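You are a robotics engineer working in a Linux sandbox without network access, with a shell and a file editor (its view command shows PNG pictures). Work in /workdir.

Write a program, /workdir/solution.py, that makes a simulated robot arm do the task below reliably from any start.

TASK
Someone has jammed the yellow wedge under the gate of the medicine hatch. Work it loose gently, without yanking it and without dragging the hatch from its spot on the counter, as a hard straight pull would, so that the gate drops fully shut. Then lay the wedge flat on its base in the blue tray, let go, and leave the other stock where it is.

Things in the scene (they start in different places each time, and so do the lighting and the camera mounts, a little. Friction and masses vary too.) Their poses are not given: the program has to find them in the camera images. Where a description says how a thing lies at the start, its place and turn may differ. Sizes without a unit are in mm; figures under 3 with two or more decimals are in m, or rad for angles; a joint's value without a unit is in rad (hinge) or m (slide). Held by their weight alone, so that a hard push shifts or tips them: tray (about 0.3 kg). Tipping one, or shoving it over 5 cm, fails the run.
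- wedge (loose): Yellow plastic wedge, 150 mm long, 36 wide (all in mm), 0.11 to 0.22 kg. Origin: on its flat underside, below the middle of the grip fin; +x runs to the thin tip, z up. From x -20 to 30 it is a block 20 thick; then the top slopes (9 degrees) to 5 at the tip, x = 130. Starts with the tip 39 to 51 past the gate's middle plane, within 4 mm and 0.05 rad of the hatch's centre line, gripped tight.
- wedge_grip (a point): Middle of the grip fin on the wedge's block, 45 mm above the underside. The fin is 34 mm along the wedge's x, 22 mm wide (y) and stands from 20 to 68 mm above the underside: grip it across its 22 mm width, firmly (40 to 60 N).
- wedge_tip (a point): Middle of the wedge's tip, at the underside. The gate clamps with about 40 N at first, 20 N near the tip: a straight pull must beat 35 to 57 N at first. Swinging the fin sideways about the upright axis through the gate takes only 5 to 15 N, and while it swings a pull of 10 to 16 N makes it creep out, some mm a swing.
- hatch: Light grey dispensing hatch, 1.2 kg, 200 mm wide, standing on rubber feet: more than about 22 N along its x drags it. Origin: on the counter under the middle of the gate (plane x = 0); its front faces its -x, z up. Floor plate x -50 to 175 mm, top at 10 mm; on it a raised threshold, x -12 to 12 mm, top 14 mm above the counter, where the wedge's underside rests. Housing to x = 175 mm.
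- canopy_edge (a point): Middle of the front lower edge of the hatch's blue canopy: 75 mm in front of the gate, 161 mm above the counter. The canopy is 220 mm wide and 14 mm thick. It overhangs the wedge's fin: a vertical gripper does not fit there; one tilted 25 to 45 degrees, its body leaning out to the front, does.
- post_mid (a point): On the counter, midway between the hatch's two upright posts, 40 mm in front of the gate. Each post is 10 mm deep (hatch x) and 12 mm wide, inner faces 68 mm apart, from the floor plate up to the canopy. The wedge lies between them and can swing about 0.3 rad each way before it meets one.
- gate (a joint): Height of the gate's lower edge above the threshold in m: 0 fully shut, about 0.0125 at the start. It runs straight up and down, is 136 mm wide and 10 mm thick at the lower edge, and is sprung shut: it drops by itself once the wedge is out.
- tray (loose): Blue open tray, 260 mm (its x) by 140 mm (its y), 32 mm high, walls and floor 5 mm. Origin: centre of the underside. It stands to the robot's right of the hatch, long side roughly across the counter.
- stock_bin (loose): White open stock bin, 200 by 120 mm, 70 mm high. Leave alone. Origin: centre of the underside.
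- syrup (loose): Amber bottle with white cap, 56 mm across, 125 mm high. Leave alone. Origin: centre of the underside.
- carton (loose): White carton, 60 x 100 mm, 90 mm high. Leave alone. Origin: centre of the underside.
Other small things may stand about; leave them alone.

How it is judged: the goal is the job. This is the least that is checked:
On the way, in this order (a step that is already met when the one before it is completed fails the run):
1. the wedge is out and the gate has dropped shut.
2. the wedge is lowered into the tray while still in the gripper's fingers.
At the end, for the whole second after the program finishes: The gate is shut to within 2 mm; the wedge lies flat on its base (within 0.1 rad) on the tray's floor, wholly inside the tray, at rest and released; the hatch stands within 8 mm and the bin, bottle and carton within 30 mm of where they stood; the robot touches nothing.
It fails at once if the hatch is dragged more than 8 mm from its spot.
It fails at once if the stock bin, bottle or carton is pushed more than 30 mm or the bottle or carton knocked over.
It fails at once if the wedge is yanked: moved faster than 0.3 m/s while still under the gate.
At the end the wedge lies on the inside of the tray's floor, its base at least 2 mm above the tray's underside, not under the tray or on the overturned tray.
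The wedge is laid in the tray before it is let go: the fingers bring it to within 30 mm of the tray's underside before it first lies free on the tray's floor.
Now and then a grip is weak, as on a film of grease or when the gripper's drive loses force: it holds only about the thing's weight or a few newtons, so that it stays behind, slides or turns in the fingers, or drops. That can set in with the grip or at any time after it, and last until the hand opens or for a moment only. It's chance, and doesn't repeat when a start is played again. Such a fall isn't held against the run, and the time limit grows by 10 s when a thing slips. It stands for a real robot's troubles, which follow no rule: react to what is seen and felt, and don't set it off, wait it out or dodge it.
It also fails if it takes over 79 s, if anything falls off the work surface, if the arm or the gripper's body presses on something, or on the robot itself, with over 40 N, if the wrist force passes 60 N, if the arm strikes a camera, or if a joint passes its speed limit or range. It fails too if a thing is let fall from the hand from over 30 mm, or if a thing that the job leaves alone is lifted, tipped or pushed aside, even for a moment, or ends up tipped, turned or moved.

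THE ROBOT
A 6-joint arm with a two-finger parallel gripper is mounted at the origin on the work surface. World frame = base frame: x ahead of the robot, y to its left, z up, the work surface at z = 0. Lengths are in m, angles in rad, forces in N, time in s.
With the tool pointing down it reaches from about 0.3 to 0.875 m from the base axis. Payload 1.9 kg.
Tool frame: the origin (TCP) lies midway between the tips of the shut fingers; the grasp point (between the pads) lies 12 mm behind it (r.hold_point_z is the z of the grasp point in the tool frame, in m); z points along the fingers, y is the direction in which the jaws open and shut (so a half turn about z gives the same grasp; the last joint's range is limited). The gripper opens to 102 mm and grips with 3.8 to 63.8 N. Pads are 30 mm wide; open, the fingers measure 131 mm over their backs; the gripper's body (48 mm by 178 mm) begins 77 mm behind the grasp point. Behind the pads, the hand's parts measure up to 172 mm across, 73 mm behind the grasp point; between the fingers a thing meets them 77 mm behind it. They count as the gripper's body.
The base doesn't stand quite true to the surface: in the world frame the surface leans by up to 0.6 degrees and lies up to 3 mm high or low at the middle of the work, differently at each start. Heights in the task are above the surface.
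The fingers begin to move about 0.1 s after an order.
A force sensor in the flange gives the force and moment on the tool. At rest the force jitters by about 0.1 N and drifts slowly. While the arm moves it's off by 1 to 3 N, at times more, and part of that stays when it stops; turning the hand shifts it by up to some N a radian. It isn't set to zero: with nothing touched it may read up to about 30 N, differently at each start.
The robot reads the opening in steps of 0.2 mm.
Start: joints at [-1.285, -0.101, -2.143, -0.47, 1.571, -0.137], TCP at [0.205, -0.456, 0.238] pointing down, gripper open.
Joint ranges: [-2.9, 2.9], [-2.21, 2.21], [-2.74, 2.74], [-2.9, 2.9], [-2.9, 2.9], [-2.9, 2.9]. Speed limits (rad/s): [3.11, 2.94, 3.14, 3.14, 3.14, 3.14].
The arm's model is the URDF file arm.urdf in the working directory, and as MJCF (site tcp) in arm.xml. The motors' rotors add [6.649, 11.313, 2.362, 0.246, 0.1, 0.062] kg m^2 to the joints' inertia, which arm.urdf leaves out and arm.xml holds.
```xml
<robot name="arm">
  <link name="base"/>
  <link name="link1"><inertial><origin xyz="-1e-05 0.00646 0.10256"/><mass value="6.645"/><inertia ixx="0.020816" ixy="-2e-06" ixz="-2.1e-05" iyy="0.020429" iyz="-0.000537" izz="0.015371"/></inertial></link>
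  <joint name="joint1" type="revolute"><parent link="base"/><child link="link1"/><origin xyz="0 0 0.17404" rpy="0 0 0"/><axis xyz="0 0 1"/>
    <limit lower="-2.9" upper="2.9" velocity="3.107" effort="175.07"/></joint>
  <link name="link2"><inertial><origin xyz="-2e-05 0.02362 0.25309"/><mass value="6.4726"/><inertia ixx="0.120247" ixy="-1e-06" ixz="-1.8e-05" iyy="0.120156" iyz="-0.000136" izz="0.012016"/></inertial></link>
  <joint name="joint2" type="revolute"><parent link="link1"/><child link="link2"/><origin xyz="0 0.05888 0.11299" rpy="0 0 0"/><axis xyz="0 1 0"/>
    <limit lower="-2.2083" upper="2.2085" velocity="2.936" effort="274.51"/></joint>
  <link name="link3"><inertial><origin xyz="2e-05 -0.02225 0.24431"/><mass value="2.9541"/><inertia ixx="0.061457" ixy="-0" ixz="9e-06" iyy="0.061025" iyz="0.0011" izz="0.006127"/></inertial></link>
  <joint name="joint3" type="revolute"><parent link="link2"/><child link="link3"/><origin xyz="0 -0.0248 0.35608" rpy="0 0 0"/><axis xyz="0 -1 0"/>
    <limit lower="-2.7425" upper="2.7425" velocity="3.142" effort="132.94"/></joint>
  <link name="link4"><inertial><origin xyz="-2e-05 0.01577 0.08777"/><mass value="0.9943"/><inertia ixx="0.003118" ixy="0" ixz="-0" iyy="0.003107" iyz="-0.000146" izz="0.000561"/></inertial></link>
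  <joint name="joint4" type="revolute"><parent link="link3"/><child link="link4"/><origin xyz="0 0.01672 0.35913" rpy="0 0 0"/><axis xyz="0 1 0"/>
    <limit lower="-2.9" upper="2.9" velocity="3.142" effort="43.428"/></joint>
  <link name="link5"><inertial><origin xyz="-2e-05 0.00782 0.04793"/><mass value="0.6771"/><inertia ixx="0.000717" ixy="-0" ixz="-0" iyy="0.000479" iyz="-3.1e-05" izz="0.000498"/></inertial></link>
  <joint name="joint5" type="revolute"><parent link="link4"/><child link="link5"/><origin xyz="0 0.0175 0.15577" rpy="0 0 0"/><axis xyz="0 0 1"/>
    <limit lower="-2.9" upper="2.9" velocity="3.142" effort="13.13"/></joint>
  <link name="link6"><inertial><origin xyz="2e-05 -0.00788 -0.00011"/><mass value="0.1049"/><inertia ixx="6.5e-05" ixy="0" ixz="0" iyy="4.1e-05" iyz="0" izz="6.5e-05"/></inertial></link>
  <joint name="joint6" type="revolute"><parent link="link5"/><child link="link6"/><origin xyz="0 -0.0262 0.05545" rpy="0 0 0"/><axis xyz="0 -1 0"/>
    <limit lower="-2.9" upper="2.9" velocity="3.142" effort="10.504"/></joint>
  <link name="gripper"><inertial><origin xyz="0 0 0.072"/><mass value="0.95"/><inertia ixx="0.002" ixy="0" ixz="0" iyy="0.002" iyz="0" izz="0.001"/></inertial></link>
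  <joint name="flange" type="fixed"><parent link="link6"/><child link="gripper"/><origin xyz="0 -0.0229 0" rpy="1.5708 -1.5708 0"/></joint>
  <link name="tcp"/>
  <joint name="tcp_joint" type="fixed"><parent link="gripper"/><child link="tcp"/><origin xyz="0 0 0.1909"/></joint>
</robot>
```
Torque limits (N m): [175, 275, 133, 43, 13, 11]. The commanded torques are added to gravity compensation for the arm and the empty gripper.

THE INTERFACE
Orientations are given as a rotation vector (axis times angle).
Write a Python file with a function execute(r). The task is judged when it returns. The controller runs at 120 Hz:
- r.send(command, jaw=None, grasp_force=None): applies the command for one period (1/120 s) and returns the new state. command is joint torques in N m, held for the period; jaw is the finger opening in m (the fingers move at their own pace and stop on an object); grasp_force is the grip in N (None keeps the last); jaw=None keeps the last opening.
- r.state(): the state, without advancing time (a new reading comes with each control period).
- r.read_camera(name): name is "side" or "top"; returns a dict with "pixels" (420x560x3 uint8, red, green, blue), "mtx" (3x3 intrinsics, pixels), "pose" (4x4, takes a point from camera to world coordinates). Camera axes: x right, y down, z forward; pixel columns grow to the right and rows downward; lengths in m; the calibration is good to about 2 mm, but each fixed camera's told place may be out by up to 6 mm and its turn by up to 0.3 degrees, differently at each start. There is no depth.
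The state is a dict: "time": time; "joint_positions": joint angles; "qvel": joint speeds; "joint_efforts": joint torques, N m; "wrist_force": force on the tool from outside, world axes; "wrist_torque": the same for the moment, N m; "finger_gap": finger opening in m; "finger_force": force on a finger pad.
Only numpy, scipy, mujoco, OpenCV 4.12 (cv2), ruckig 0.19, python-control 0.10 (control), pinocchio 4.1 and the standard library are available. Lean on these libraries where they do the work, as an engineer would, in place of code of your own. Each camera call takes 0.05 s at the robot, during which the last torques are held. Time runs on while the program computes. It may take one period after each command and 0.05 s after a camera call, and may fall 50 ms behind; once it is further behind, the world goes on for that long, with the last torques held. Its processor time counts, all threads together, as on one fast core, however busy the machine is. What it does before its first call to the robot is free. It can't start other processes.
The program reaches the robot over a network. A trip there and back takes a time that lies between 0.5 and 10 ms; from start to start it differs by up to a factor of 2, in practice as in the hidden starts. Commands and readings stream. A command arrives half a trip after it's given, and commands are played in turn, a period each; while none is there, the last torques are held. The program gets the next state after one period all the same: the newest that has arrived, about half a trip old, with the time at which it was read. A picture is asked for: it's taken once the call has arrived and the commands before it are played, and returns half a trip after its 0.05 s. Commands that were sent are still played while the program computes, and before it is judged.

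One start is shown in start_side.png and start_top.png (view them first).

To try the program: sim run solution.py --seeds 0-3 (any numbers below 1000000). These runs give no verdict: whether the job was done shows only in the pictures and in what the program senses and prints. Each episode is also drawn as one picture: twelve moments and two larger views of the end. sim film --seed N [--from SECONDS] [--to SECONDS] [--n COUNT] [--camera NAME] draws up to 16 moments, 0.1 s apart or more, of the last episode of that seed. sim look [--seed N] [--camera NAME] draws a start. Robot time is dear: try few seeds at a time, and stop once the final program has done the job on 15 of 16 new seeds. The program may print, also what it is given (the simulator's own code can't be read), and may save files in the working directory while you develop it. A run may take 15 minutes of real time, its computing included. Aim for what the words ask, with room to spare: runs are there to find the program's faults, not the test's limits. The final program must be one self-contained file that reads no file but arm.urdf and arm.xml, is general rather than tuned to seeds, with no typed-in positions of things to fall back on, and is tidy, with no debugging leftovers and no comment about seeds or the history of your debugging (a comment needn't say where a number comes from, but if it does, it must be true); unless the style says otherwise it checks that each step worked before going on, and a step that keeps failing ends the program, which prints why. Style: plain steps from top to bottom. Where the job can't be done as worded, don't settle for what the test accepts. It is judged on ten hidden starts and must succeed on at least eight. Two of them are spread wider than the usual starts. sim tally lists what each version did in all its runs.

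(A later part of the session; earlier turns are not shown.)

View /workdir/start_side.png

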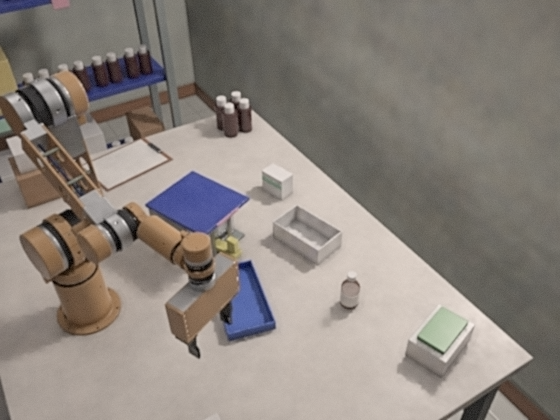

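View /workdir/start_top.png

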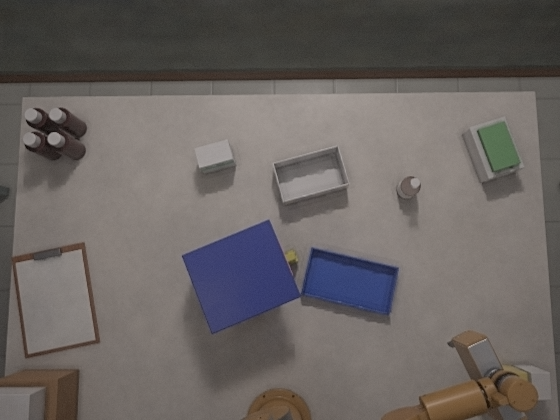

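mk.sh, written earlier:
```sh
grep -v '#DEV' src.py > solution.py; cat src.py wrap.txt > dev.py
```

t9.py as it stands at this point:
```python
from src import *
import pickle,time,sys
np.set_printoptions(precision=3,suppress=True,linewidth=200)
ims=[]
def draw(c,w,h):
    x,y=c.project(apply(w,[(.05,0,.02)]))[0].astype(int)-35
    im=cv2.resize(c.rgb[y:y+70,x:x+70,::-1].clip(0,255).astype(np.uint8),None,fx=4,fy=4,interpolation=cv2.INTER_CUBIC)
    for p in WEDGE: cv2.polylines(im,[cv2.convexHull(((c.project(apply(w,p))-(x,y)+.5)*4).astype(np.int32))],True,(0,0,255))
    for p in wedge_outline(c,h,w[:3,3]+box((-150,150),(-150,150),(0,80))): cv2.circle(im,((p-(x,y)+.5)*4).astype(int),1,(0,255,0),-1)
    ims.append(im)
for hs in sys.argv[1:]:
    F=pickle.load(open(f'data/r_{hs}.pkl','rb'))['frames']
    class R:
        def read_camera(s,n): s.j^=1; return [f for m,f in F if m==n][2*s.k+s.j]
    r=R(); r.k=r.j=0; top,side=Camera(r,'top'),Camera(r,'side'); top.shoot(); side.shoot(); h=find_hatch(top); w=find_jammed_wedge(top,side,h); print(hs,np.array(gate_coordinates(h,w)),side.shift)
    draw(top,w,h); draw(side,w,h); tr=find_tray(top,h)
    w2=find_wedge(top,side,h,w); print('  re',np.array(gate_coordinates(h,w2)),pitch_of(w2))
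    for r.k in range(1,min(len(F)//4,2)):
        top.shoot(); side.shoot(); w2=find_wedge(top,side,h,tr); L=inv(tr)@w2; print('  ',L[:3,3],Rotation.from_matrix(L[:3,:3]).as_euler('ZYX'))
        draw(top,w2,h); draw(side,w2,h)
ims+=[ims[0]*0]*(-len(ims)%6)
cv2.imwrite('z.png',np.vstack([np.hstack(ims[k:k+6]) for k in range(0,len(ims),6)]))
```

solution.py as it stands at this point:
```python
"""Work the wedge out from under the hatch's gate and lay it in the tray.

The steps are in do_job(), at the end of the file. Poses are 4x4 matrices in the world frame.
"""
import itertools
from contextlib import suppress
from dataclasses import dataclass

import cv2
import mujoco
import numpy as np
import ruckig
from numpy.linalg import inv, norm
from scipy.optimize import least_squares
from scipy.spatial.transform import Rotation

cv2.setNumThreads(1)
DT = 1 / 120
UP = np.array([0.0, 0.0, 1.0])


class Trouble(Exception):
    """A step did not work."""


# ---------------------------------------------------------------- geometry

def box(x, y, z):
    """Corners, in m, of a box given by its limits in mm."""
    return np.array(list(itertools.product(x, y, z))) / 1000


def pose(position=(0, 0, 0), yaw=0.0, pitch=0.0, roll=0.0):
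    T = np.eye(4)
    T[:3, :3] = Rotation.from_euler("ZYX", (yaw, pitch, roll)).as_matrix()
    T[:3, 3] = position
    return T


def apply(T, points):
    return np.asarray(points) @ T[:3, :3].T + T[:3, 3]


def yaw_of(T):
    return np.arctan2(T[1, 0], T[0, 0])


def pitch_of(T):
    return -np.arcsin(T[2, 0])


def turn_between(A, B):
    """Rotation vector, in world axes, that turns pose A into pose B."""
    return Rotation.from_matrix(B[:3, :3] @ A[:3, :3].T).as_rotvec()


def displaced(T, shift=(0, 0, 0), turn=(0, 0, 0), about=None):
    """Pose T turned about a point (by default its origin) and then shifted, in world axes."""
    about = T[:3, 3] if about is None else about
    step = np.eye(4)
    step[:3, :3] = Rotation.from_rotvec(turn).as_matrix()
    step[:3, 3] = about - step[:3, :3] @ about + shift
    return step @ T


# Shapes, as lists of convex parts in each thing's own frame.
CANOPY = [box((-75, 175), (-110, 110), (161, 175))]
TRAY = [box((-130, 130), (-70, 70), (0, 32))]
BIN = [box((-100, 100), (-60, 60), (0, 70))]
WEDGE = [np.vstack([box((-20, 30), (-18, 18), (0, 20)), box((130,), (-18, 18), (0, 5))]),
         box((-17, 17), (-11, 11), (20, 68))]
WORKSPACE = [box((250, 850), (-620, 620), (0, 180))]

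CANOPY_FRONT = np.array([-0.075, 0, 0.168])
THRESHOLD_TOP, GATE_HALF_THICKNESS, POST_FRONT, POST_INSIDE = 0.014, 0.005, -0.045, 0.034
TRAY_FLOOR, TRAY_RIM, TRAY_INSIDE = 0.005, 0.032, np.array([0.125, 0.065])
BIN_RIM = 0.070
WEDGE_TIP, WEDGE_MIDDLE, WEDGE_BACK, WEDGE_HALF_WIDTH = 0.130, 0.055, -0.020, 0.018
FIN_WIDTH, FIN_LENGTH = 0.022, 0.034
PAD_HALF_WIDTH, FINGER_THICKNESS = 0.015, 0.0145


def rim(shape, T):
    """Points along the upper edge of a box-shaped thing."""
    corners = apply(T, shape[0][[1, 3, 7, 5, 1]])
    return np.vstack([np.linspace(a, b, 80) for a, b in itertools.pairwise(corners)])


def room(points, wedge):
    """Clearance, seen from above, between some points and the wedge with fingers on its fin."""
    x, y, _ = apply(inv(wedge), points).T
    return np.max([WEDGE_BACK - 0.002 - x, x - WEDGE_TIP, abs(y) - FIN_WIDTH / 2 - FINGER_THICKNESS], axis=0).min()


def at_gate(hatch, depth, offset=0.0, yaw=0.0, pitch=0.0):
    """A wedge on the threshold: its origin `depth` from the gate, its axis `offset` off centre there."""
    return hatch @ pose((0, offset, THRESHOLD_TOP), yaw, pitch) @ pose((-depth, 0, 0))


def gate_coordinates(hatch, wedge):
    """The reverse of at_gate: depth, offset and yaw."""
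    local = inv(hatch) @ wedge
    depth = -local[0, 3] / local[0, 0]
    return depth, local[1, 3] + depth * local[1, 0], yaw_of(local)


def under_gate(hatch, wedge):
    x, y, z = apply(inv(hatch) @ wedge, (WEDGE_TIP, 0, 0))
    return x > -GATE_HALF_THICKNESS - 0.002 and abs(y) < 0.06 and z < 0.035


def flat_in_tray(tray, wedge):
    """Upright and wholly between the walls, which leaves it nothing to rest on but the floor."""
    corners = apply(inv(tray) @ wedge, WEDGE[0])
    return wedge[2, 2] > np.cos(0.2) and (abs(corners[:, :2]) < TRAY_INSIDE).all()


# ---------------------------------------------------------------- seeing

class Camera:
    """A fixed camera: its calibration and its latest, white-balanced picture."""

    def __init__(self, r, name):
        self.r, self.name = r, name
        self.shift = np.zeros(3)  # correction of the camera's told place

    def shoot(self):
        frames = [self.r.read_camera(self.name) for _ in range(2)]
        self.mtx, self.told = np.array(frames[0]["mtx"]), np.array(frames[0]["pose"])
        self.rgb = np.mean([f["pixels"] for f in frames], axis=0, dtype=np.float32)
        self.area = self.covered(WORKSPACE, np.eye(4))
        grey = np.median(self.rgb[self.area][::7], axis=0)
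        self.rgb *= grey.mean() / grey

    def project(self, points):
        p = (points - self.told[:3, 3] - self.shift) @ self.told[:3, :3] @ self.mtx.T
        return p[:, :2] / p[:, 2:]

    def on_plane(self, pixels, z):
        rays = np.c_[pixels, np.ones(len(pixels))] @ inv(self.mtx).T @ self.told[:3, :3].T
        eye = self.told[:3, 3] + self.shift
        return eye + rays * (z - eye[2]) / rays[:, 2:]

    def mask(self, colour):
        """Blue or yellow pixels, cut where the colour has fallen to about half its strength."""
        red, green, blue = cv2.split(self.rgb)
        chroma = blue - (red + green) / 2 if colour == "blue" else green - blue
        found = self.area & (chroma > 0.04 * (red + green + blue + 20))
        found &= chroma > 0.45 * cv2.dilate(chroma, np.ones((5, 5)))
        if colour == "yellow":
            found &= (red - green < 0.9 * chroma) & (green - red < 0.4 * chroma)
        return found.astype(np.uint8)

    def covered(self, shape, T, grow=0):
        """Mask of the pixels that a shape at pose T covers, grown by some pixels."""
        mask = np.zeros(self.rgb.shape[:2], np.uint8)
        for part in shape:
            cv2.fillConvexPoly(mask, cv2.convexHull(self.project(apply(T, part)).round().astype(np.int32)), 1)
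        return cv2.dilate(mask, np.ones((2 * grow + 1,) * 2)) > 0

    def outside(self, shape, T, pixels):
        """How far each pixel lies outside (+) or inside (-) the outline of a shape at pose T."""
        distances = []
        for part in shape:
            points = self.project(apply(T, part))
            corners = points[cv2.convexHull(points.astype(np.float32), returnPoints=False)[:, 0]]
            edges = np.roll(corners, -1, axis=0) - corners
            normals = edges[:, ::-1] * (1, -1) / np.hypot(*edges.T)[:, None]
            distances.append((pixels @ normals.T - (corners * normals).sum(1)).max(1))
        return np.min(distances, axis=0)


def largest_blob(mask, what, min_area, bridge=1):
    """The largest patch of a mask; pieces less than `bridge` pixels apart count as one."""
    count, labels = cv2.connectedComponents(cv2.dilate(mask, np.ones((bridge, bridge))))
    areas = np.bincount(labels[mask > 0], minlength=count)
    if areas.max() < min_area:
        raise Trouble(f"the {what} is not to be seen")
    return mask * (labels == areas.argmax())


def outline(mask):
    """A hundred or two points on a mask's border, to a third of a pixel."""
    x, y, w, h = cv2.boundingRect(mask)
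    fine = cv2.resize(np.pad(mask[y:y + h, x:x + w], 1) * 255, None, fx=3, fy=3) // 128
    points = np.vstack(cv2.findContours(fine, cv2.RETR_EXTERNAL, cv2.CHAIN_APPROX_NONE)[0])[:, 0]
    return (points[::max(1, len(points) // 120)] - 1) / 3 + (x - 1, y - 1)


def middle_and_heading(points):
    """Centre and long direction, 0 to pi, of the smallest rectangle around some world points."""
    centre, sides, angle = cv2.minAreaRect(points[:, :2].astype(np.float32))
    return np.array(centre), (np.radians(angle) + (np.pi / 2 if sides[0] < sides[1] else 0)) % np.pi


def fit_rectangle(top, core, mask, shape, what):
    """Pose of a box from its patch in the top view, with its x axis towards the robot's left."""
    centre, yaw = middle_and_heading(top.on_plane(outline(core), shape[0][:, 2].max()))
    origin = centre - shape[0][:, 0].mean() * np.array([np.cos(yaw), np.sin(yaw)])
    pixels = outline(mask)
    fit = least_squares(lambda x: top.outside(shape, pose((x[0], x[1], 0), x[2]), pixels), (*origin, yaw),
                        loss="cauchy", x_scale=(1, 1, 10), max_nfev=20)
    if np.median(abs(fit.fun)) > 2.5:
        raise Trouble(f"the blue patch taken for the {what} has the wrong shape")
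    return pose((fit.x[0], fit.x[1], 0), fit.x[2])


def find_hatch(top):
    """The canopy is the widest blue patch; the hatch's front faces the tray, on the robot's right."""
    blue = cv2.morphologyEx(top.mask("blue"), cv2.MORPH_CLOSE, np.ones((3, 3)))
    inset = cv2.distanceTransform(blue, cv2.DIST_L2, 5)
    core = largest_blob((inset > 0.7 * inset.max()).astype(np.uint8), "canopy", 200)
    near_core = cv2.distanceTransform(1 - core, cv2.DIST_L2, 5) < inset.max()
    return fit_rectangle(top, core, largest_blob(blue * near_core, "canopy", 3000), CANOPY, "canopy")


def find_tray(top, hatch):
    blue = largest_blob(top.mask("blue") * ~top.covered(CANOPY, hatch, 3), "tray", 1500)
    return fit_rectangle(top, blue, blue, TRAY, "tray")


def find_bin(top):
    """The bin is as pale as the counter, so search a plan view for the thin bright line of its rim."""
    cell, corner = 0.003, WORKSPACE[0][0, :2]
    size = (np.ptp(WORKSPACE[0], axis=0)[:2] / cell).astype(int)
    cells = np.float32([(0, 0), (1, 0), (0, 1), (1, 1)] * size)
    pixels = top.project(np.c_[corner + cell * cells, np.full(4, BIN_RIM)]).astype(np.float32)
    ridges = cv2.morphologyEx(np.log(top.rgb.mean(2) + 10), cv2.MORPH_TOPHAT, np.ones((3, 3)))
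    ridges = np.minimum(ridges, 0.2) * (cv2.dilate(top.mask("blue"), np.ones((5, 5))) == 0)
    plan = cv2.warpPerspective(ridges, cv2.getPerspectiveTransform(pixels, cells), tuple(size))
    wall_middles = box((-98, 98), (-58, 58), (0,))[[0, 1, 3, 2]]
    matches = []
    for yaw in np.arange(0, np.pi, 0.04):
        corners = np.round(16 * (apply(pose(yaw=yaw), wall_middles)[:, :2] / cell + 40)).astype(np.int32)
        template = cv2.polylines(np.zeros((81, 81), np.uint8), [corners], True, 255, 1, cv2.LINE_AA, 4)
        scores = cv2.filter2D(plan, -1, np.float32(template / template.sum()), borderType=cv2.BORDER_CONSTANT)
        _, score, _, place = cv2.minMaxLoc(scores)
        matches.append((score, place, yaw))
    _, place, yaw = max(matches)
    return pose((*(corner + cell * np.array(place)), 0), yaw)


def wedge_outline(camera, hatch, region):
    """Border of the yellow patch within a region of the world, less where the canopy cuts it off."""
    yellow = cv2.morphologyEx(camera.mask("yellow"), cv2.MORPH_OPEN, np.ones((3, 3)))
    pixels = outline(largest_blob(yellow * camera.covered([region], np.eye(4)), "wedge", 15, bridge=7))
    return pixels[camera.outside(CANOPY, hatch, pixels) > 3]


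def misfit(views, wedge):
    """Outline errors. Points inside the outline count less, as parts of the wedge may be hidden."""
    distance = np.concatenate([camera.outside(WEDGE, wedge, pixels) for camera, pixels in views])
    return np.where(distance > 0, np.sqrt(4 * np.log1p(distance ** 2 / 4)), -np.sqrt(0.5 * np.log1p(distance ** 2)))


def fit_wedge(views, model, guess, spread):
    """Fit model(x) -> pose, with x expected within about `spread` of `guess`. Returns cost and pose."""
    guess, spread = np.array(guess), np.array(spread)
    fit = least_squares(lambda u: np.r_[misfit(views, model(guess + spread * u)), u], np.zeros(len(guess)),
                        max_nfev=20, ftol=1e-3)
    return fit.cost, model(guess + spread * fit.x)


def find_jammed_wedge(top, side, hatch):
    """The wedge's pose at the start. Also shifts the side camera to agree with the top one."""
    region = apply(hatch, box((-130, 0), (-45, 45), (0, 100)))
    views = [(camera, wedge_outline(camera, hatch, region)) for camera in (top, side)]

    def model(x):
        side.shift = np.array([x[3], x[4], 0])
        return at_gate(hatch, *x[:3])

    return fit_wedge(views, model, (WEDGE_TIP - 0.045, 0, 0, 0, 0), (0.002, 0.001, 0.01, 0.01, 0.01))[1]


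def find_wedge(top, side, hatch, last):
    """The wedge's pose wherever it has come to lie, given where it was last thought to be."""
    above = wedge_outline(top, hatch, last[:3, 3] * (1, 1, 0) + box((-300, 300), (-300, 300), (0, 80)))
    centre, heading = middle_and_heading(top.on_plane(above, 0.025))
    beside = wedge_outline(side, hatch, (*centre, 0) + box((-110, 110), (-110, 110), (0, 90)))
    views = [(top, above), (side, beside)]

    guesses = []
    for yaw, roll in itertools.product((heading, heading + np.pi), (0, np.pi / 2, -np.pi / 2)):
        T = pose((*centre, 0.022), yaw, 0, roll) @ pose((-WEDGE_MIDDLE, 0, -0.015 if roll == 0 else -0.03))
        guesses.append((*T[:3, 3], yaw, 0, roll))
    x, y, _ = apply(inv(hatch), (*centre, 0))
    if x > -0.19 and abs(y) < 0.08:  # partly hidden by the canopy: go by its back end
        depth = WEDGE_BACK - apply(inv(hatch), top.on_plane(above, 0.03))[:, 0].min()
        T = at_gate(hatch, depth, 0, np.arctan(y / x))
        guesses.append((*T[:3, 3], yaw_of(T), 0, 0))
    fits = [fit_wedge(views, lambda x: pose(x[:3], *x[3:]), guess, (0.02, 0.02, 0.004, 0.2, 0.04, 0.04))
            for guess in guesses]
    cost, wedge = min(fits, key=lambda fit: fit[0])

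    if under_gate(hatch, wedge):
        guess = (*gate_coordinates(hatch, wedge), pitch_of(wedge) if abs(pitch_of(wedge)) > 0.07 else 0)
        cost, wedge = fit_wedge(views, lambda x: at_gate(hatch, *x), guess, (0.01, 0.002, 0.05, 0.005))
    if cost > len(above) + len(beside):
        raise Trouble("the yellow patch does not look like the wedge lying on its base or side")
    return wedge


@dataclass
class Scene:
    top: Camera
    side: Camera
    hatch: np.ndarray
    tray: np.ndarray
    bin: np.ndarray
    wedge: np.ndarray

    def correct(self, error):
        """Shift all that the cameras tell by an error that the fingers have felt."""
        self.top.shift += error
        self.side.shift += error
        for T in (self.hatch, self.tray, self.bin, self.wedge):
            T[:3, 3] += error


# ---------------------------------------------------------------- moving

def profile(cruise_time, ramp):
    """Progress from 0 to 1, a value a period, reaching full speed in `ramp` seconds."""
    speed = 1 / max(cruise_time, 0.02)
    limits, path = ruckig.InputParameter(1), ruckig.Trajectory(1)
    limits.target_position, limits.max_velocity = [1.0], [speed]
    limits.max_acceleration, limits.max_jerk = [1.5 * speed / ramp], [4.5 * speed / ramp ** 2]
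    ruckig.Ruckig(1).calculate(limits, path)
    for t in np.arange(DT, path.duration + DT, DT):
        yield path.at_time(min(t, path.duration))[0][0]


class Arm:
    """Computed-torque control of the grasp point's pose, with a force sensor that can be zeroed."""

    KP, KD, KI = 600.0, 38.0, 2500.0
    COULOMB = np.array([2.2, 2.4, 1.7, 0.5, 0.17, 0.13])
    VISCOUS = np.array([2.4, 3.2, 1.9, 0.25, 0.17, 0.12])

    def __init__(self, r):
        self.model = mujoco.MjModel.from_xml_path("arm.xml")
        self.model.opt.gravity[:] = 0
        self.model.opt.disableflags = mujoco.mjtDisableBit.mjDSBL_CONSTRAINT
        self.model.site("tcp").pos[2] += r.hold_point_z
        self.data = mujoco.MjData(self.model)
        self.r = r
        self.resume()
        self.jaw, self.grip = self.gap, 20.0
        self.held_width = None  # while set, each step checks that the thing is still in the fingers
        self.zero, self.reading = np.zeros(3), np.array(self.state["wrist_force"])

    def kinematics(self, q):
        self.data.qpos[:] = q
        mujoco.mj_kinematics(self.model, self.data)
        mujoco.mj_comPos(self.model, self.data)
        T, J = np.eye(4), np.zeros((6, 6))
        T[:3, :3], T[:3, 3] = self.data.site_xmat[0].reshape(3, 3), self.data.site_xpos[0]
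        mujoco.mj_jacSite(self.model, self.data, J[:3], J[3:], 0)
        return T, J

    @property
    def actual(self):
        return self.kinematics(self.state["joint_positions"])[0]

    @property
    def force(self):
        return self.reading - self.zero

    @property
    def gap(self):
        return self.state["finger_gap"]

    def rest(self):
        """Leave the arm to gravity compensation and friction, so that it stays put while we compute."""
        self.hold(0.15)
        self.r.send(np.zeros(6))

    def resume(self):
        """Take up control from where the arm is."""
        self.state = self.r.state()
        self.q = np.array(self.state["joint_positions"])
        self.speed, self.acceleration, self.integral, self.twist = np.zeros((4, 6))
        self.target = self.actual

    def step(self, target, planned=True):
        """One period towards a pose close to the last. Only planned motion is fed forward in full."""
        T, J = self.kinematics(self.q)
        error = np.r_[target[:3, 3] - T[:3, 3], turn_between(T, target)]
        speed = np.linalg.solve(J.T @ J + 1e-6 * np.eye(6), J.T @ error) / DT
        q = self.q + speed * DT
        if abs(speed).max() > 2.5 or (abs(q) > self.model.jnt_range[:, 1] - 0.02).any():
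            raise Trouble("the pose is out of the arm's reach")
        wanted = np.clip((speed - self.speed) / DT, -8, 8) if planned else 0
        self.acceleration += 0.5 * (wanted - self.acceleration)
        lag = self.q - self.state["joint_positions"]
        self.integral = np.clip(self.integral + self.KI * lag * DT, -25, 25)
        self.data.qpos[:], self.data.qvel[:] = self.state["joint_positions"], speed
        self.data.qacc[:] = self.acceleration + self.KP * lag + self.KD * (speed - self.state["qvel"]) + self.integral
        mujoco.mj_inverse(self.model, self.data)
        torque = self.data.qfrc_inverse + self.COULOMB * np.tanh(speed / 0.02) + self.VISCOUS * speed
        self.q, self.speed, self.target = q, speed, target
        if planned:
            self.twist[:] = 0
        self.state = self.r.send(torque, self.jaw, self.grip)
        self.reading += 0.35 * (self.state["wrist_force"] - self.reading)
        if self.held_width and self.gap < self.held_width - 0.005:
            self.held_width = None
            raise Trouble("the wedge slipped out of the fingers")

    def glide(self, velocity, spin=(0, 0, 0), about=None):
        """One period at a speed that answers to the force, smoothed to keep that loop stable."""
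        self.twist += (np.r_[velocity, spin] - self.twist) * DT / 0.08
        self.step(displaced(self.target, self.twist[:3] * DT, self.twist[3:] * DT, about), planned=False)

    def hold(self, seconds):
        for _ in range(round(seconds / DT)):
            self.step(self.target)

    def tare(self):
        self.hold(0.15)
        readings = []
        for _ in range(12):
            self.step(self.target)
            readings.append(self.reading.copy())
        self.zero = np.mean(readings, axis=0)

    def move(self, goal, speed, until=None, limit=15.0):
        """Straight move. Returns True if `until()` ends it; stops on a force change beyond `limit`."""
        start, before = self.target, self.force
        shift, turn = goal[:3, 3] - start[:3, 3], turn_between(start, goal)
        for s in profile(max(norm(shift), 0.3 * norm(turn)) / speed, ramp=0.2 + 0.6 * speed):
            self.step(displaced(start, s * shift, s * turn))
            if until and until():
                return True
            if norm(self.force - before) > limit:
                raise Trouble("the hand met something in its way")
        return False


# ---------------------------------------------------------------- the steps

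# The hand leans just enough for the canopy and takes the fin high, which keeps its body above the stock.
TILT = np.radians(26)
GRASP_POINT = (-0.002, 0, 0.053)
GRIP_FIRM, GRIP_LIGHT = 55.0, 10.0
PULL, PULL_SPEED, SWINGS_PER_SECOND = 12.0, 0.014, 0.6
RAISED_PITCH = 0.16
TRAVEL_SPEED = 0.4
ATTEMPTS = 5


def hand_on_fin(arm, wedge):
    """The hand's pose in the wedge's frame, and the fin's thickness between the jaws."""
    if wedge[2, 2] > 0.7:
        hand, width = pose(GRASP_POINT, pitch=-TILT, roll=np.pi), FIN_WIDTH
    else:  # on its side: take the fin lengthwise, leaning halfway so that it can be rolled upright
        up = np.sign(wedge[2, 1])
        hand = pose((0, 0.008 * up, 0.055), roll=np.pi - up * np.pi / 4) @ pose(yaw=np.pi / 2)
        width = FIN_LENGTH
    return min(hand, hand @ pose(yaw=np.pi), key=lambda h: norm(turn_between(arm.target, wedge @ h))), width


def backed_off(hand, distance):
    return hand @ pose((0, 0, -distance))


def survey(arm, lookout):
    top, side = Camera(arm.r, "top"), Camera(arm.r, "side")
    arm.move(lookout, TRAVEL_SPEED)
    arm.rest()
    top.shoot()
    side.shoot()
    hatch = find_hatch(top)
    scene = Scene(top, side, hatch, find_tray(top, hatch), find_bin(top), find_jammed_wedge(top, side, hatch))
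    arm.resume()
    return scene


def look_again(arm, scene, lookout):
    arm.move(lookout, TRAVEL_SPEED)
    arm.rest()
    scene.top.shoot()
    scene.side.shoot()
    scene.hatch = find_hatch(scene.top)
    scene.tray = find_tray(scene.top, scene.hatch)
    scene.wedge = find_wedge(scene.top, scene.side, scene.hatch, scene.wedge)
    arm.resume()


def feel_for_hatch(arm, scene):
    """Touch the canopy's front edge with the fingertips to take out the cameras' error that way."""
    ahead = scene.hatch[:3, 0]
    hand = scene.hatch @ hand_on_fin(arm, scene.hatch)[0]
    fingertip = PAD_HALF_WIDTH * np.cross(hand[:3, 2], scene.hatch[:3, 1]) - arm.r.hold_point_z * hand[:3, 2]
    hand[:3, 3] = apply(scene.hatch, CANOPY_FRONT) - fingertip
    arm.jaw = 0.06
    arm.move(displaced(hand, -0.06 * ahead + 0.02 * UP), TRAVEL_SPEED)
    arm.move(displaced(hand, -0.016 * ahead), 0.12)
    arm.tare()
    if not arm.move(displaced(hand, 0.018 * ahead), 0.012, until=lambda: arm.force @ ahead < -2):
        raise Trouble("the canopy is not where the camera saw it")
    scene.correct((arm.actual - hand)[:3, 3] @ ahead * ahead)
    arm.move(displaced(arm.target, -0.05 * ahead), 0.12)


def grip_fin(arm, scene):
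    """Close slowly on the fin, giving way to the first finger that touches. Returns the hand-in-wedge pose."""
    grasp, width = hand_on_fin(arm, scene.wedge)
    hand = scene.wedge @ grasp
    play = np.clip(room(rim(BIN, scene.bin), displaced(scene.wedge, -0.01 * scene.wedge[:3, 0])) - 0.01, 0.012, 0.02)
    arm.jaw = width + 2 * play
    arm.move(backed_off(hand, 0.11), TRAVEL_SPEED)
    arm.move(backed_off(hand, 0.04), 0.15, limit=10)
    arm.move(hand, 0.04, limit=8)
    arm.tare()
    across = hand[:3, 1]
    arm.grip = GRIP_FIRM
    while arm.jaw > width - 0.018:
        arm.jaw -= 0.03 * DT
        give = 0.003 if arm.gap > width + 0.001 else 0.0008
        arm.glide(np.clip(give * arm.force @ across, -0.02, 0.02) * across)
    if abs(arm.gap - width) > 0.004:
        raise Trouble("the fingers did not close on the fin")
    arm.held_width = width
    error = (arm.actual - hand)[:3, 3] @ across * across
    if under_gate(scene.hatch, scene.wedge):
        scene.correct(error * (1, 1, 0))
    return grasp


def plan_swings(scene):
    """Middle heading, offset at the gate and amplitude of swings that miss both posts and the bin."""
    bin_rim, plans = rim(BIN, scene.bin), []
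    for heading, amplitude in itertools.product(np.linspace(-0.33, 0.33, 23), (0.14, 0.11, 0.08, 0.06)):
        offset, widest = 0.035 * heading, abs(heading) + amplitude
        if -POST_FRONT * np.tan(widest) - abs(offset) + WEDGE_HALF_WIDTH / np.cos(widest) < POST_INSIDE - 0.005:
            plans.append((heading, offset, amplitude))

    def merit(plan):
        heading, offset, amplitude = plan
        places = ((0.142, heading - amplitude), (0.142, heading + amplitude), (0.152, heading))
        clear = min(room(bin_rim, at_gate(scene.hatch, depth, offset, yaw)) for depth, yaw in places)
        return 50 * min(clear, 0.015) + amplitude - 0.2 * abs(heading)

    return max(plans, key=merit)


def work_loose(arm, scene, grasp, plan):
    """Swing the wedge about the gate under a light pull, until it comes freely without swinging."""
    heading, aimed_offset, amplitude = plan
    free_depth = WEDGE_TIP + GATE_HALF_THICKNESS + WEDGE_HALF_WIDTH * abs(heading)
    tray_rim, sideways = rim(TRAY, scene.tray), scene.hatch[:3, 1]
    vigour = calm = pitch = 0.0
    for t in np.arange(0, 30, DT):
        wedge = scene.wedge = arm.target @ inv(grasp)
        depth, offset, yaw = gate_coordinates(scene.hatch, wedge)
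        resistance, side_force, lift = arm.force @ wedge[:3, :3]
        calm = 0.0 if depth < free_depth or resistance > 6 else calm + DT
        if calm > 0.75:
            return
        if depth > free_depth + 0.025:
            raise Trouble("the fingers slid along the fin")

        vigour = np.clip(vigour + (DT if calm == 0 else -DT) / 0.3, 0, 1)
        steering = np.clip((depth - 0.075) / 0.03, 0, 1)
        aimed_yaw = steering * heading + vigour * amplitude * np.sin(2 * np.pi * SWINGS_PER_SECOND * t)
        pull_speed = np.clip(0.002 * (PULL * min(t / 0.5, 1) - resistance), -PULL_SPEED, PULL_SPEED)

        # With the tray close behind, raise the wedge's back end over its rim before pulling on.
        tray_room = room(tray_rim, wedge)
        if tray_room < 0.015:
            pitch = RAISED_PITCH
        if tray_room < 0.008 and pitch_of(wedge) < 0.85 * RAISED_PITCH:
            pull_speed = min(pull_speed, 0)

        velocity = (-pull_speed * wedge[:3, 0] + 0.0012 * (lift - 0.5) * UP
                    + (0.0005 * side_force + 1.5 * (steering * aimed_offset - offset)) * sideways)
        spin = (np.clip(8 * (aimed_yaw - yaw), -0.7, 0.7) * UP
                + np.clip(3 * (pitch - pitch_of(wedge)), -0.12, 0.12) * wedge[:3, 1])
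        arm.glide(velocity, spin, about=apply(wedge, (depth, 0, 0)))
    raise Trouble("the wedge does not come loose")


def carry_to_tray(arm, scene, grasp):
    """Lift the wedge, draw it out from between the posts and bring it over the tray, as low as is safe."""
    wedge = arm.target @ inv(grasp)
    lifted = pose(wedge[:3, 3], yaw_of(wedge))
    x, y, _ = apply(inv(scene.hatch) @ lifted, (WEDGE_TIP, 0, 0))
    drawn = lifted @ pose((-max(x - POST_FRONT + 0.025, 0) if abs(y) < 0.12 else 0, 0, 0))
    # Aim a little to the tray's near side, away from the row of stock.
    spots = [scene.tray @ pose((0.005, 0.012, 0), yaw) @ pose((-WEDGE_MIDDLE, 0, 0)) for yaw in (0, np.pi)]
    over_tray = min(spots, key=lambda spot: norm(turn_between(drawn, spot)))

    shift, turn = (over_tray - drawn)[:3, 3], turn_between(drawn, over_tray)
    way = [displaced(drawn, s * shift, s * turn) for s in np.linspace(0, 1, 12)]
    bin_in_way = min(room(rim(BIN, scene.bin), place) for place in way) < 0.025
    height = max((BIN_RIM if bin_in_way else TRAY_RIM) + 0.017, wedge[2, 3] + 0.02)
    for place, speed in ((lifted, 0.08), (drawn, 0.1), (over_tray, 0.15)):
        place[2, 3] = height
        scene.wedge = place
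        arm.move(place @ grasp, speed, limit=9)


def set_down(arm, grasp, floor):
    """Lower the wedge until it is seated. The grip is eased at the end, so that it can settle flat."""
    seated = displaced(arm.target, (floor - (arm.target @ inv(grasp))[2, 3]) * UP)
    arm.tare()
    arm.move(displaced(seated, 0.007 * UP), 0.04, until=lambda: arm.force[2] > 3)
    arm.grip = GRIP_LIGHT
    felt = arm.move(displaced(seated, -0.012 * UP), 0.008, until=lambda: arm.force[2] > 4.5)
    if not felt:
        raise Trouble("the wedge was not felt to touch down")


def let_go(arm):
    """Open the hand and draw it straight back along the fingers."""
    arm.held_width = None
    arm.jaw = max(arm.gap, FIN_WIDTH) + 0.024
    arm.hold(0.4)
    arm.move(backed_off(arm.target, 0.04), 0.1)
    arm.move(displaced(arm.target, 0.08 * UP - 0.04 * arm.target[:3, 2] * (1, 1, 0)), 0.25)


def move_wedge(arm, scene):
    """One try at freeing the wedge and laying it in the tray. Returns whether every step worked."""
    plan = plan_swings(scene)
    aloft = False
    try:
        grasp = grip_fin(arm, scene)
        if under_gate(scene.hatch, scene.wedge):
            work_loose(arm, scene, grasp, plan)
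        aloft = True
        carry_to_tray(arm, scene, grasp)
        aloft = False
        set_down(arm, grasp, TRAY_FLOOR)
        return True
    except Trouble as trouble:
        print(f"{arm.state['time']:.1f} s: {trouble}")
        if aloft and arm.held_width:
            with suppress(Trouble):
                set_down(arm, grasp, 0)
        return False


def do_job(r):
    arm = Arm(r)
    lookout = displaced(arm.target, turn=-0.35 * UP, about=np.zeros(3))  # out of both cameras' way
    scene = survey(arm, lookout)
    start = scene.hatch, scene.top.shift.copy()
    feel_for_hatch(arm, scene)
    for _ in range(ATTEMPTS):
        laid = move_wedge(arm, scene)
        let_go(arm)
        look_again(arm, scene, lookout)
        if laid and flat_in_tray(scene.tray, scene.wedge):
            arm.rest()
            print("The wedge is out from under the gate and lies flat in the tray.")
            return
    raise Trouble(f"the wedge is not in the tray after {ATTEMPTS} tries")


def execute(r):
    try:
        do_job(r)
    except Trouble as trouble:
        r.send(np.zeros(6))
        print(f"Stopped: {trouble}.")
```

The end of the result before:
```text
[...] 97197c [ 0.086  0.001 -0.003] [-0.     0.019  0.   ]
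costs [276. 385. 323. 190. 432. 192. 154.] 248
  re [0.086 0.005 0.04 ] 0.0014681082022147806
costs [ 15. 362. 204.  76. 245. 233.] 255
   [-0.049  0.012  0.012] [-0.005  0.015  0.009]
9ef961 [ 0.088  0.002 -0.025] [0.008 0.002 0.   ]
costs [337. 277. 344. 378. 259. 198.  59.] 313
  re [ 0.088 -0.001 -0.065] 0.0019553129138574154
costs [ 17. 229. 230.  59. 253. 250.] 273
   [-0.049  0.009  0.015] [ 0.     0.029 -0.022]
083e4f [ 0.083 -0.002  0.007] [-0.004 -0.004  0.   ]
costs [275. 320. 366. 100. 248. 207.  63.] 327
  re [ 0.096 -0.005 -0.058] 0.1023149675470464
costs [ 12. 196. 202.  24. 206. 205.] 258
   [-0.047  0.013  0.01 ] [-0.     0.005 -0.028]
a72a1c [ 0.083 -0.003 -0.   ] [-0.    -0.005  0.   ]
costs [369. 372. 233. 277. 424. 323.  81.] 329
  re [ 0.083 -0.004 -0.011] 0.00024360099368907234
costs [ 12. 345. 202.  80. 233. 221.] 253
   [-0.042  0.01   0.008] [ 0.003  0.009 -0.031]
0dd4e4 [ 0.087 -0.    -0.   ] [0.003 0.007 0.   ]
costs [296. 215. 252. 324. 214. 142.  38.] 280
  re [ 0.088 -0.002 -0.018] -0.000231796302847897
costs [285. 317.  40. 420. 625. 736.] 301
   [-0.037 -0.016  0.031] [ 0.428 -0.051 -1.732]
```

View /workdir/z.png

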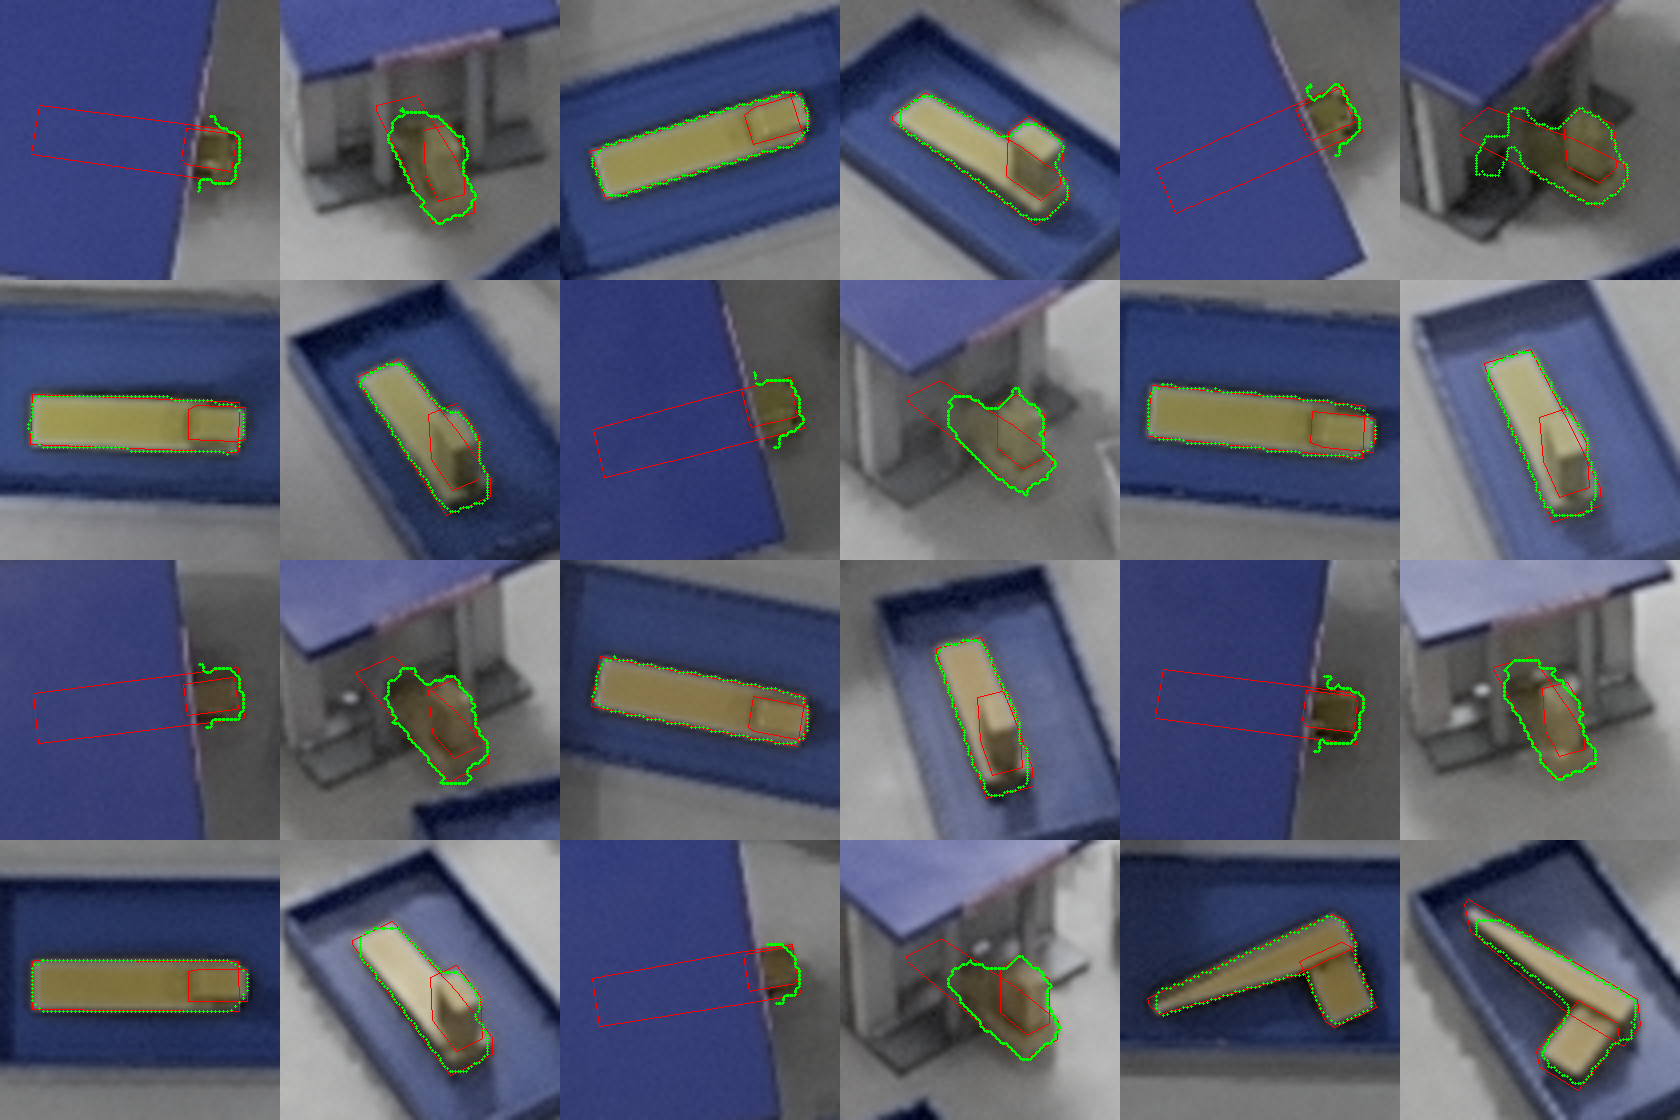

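```bash
cd /workdir; python - <<'E'
s=open('src.py').read()
def cut(a,b,new):
    global s
    i=s.index(a); j=s.index(b,i); s=s[:i]+new+s[j:]
def rep(a,b):
    global s
    assert a in s,a
    s=s.replace(a,b)
rep('''def at_gate(''','''def lowest(wedge):
    return apply(wedge, np.vstack(WEDGE))[:, 2].min()


def at_height(wedge, height):
    """The same pose, raised or lowered so that the wedge's lowest point is at `height`."""
    return displaced(wedge, (height - lowest(wedge)) * UP)


def at_gate(''')
cut('def fit_wedge','@dataclass','''def fit_wedge(views, model, guess, spread, slack=0.003):
    """Fit model(x) -> pose, with x within about `spread` of `guess` and the side camera within `slack`.

    Returns the cost, the pose and the shift that makes the side camera agree with the top one.
    """
    side = views[1][0]
    count, shift = len(guess), side.shift

    def errors(u):
        side.shift = shift + slack * np.r_[u[count:], 0]
        return np.r_[misfit(views, model(guess + spread * u[:count])), u]

    fit = least_squares(errors, np.zeros(count + 2), max_nfev=20, ftol=1e-3)
    side.shift = shift
    return fit.cost, model(guess + spread * fit.x[:count]), shift + slack * np.r_[fit.x[count:], 0]


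def find_jammed_wedge(top, side, hatch):
    """The wedge's pose at the start. Also shifts the side camera to agree with the top one."""
    region = apply(hatch, box((-130, 0), (-45, 45), (0, 100)))
    views = [(camera, wedge_outline(camera, hatch, region)) for camera in (top, side)]
    _, wedge, side.shift = fit_wedge(views, lambda x: at_gate(hatch, *x), (WEDGE_TIP - 0.045, 0, 0),
                                     (0.002, 0.001, 0.01), slack=0.01)
    return wedge


def find_wedge(top, side, hatch, tray, last):
    """The wedge's pose wherever it has come to lie, given where it was last thought to be."""
    above = wedge_outline(top, hatch, last[:3, 3] * (1, 1, 0) + box((-300, 300), (-300, 300), (0, 80)))
    centre, heading = middle_and_heading(top.on_plane(above, 0.025))
    beside = wedge_outline(side, hatch, (*centre, 0) + box((-110, 110), (-110, 110), (0, 90)))
    views = [(top, above), (side, beside)]
    floor = TRAY_FLOOR if (abs(apply(inv(tray), (*centre, 0))[:2]) < TRAY_INSIDE).all() else 0

    def lying(x):
        return at_height(pose((x[0], x[1], 0), *x[2:]), floor)

    fits = []
    for yaw, roll in itertools.product((heading, heading + np.pi), (0, np.pi / 2, -np.pi / 2)):
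        origin = apply(pose((*centre, 0), yaw, 0, roll), (-WEDGE_MIDDLE, 0, -0.03))
        fits.append(fit_wedge(views, lying, (*origin[:2], yaw, 0, roll), (0.02, 0.02, 0.2, 0.06, 0.05)))

    x, y, _ = apply(inv(hatch), (*centre, 0))
    if x > -0.19 and abs(y) < 0.08:  # it may be on the threshold, partly hidden: go by its back end
        depth, yaw = WEDGE_BACK - apply(inv(hatch), top.on_plane(above, 0.03))[:, 0].min(), np.arctan(y / x)
        may_tilt = depth > 0.12 or room(rim(TRAY, tray), at_gate(hatch, depth, 0, yaw)) < 0.003
        spread = (0.01, 0.003, 0.1, 0.04 if may_tilt else 0.002)
        fits.append(fit_wedge(views, lambda x: at_gate(hatch, *x), (depth, 0, yaw, 0), spread))

    cost, wedge, _ = min(fits, key=lambda fit: fit[0])
    print('costs', np.round([f[0] for f in fits]), len(above) + len(beside))  #DEV
    if cost > len(above) + len(beside):
        raise Trouble("the yellow patch does not look like the wedge lying on its base or side")
    return wedge


''')
rep("scene.hatch, scene.wedge)\n    arm.resume","scene.hatch, scene.tray, scene.wedge)\n    arm.resume")
cut('# The hand leans just','def survey','''GRIP_FIRM, GRIP_LIGHT = 55.0, 10.0
PULL, PULL_SPEED, SWINGS_PER_SECOND = 12.0, 0.014, 0.6
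RAISED_PITCH = 0.16
TRAVEL_SPEED = 0.4
ATTEMPTS = 5


@dataclass
class Grasp:
    hand: np.ndarray  # the hand's pose in the wedge's frame
    width: float      # of the fin, between the jaws
    slant: float      # the hand comes and goes this far behind the wedge for each unit of height
    roll: float       # of the wedge as it is set down

    def above(self, wedge, height):
        heading = pose(yaw=yaw_of(wedge))[:3, 0]
        return displaced(wedge @ self.hand, height * (UP - self.slant * heading))


def choose_grasp(arm, wedge):
    if wedge[2, 2] > 0.7:
        # Lean just enough for the canopy and take the fin high, which keeps the hand's body above the stock.
        tilt = np.radians(26)
        grasp = Grasp(pose((-0.002, 0, 0.053), pitch=-tilt, roll=np.pi), FIN_WIDTH, np.tan(tilt), 0.0)
    else:
        # It has toppled: take the fin lengthwise and roll it up far enough to settle on its base.
        up = np.sign(wedge[2, 1])
        hand = pose((0, 0.008 * up, 0.048), roll=np.pi - up * np.radians(67)) @ pose(yaw=np.pi / 2)
        grasp = Grasp(hand, FIN_LENGTH, 0.0, up * np.radians(28))
    grasp.hand = min(grasp.hand, grasp.hand @ pose(yaw=np.pi),
                     key=lambda hand: norm(turn_between(arm.target, wedge @ hand)))
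    return grasp


''')
rep("hand_on_fin(arm, scene.hatch)[0]","choose_grasp(arm, scene.hatch).hand")
cut('def grip_fin','def plan_swings','''def grip_fin(arm, scene, grasp):
    """Come down over the fin and close slowly, giving way to the first finger that touches."""
    hand = scene.wedge @ grasp.hand
    play = np.clip(room(rim(BIN, scene.bin), scene.wedge) - 0.01, 0.012, 0.02)
    arm.jaw = grasp.width + 2 * play
    arm.move(grasp.above(scene.wedge, 0.1), TRAVEL_SPEED)
    arm.move(grasp.above(scene.wedge, 0.035), 0.15, limit=10)
    arm.tare()
    if arm.move(hand, 0.03, until=lambda: arm.force[2] > 4, limit=8):
        arm.move(displaced(arm.actual, 0.002 * UP), 0.03)
    arm.tare()
    across = hand[:3, 1]
    arm.grip = GRIP_FIRM
    while arm.jaw > grasp.width - 0.018:
        arm.jaw -= 0.03 * DT
        give = 0.003 if arm.gap > grasp.width + 0.001 else 0.0008
        arm.glide(np.clip(give * arm.force @ across, -0.02, 0.02) * across)
    if abs(arm.gap - grasp.width) > 0.004:
        raise Trouble("the fingers did not close on the fin")
    arm.held_width = grasp.width
    print('grip', ((arm.actual - hand)[:3, 3] @ scene.hatch[:3, :3]).round(4), arm.gap, arm.force.round(1), arm.state['time'])  #DEV
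    if under_gate(scene.hatch, scene.wedge):
        scene.correct((arm.actual - hand)[:3, 3] @ across * across)


''')
rep("wedge = scene.wedge = arm.target @ inv(grasp)","wedge = scene.wedge = arm.target @ inv(grasp.hand)")
cut("        velocity = (-pull_speed","        spin = ",'''        # Sideways and upwards, give way to the force but keep returning to the planned line.
        pivot = apply(wedge, (depth, 0, 0))
        velocity = (-pull_speed * wedge[:3, 0]
                    + (0.0005 * side_force + 1.5 * (steering * aimed_offset - offset)) * sideways
                    + (0.0012 * lift + 0.7 * (THRESHOLD_TOP - pivot[2])) * UP)
''')
rep("about=apply(wedge, (depth, 0, 0)))","about=pivot)")
cut('def carry_to_tray','def do_job','''def carry_to_tray(arm, scene, grasp):
    """Lift the wedge, draw it out from between the posts and bring it over the tray, as low as is safe."""
    wedge = arm.target @ inv(grasp.hand)
    x, y, _ = apply(inv(scene.hatch) @ wedge, (WEDGE_TIP, 0, 0))
    draw = max(x - POST_FRONT + 0.025, 0) if abs(y) < 0.12 else 0
    drawn = pose(wedge[:3, 3], yaw_of(wedge)) @ pose((-draw, 0, 0), roll=grasp.roll)
    # Aim a little to the tray's near side, away from the row of stock.
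    spots = [scene.tray @ pose((0.005, 0.012, 0), yaw) @ pose((-WEDGE_MIDDLE, 0, 0), roll=grasp.roll)
             for yaw in (0, np.pi)]
    over_tray = min(spots, key=lambda spot: norm(turn_between(drawn, spot)))

    shift, turn = (over_tray - drawn)[:3, 3], turn_between(drawn, over_tray)
    way = [displaced(drawn, s * shift, s * turn) for s in np.linspace(0, 1, 12)]
    bin_rim = rim(BIN, scene.bin)
    bin_in_way = min(room(bin_rim, pose(place[:3, 3], yaw_of(place))) for place in way) < 0.025
    height = (BIN_RIM if bin_in_way else TRAY_RIM) + 0.017
    print('carry', height)  #DEV
    for place, speed in ((wedge, 0.08), (drawn, 0.12), (over_tray, 0.15)):
        scene.wedge = at_height(place, height)
        arm.move(scene.wedge @ grasp.hand, speed, limit=9)


def set_down(arm, grasp, floor):
    """Lower the wedge until it is seated. The grip is eased at the end, so that it can settle flat."""
    seated = at_height(arm.target @ inv(grasp.hand), floor) @ grasp.hand
    arm.tare()
    arm.move(displaced(seated, 0.008 * UP), 0.04, until=lambda: arm.force[2] > 3)
    arm.grip = GRIP_LIGHT
    felt = arm.move(displaced(seated, -0.014 * UP), 0.008, until=lambda: arm.force[2] > 4.5)
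    print('down', felt, round((arm.actual - seated)[2, 3], 4), arm.state['time'])  #DEV
    if not felt:
        raise Trouble("the wedge was not felt to touch down")


def let_go(arm, grasp):
    """Open the hand and take it away the way it came."""
    arm.held_width = None
    arm.jaw = max(arm.jaw, grasp.width + 0.024)
    arm.hold(0.5)
    wedge = arm.target @ inv(grasp.hand)
    arm.move(grasp.above(wedge, 0.035), 0.1)
    arm.move(grasp.above(wedge, 0.11), 0.25)


def move_wedge(arm, scene, grasp):
    """One try at freeing the wedge and laying it in the tray. Returns whether it was laid on its base."""
    swings = plan_swings(scene)
    print('plan', np.round(swings, 3), 'gate coords', np.round(gate_coordinates(scene.hatch, scene.wedge), 4))  #DEV
    aloft = False
    try:
        grip_fin(arm, scene, grasp)
        if under_gate(scene.hatch, scene.wedge):
            work_loose(arm, scene, grasp, swings)
        aloft = True
        carry_to_tray(arm, scene, grasp)
        aloft = False
        set_down(arm, grasp, TRAY_FLOOR)
        return grasp.roll == 0
    except Trouble as trouble:
        print(f"{arm.state['time']:.1f} s: {trouble}")
        if aloft and arm.held_width:
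            with suppress(Trouble):
                set_down(arm, grasp, 0)
        return False


''')
rep('''        laid = move_wedge(arm, scene)
        let_go(arm)''','''        grasp = choose_grasp(arm, scene.wedge)
        laid = move_wedge(arm, scene, grasp)
        let_go(arm, grasp)''')
rep("start = scene.hatch, scene.top.shift.copy()","start = scene.hatch,  #DEV")
rep("def work_loose(arm, scene, grasp, plan)","def work_loose(arm, scene, grasp, swings)")
rep("heading, aimed_offset, amplitude = plan\n    free","heading, aimed_offset, amplitude = swings\n    free")
open('src.py','w').write(s)
E
sh mk.sh; sed -i 's/find_wedge(top,side,h,w)/find_wedge(top,side,h,tr,w)/; s/find_wedge(top,side,h,tr);/find_wedge(top,side,h,tr,tr);/' t9.py; time python t9.py 7e24e5 97197c 9ef961 083e4f a72a1c 0dd4e4
```

```text
7e24e5 [0.082 0.001 0.02 ] [0.009 0.003 0.   ]
costs [252. 229. 263. 232. 242. 229.  74.] 303
  re [0.081 0.004 0.046] 0.0003272187905079503
costs [ 16. 235. 245. 165. 279. 290.] 327
   [-0.054 -0.002  0.005] [-0.009 -0.004 -0.002]
97197c [ 0.086  0.001 -0.003] [-0.     0.019  0.   ]
costs [242. 346. 322. 191. 368. 170. 155.] 248
  re [0.086 0.002 0.007] 4.923567937797494e-05
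costs [ 13. 168. 171.  68. 199. 208.] 255
   [-0.048  0.012  0.008] [-0.006  0.021 -0.002]
9ef961 [ 0.088  0.002 -0.025] [0.008 0.002 0.   ]
costs [329. 285. 334. 374. 399. 250.  67.] 313
  re [ 0.088 -0.    -0.05 ] 0.00040240692408564097
costs [ 18. 184. 189.  56. 201. 214.] 273
   [-0.049  0.009  0.01 ] [ 0.001  0.032 -0.026]
083e4f [ 0.083 -0.002  0.007] [-0.004 -0.004  0.   ]
costs [267. 307. 350. 420. 229. 324.  74.] 327
  re [ 0.083 -0.004 -0.002] 0.0003810310699897207
costs [ 12. 161. 161.  23. 420. 176.] 258
   [-0.047  0.012  0.006] [ 0.001 -0.004 -0.026]
a72a1c [ 0.083 -0.003 -0.   ] [-0.    -0.005  0.   ]
costs [348. 374. 359. 258. 360. 300.  82.] 329
  re [ 0.083 -0.004 -0.014] 0.0002486238101816397
costs [ 12. 172. 173.  77. 195. 203.] 253
   [-0.042  0.01   0.007] [ 0.003  0.008 -0.034]
0dd4e4 [ 0.087 -0.    -0.   ] [0.003 0.007 0.   ]
costs [245. 208. 246. 193. 189. 187.  38.] 280
  re [ 0.088 -0.001 -0.009] 2.124954697185389e-05
costs [270. 317.  35. 423. 618. 734.] 301
   [-0.038 -0.016  0.029] [ 0.424 -0.031 -1.764]

real	0m6.907s
user	0m7.134s
sys	0m0.206s
```

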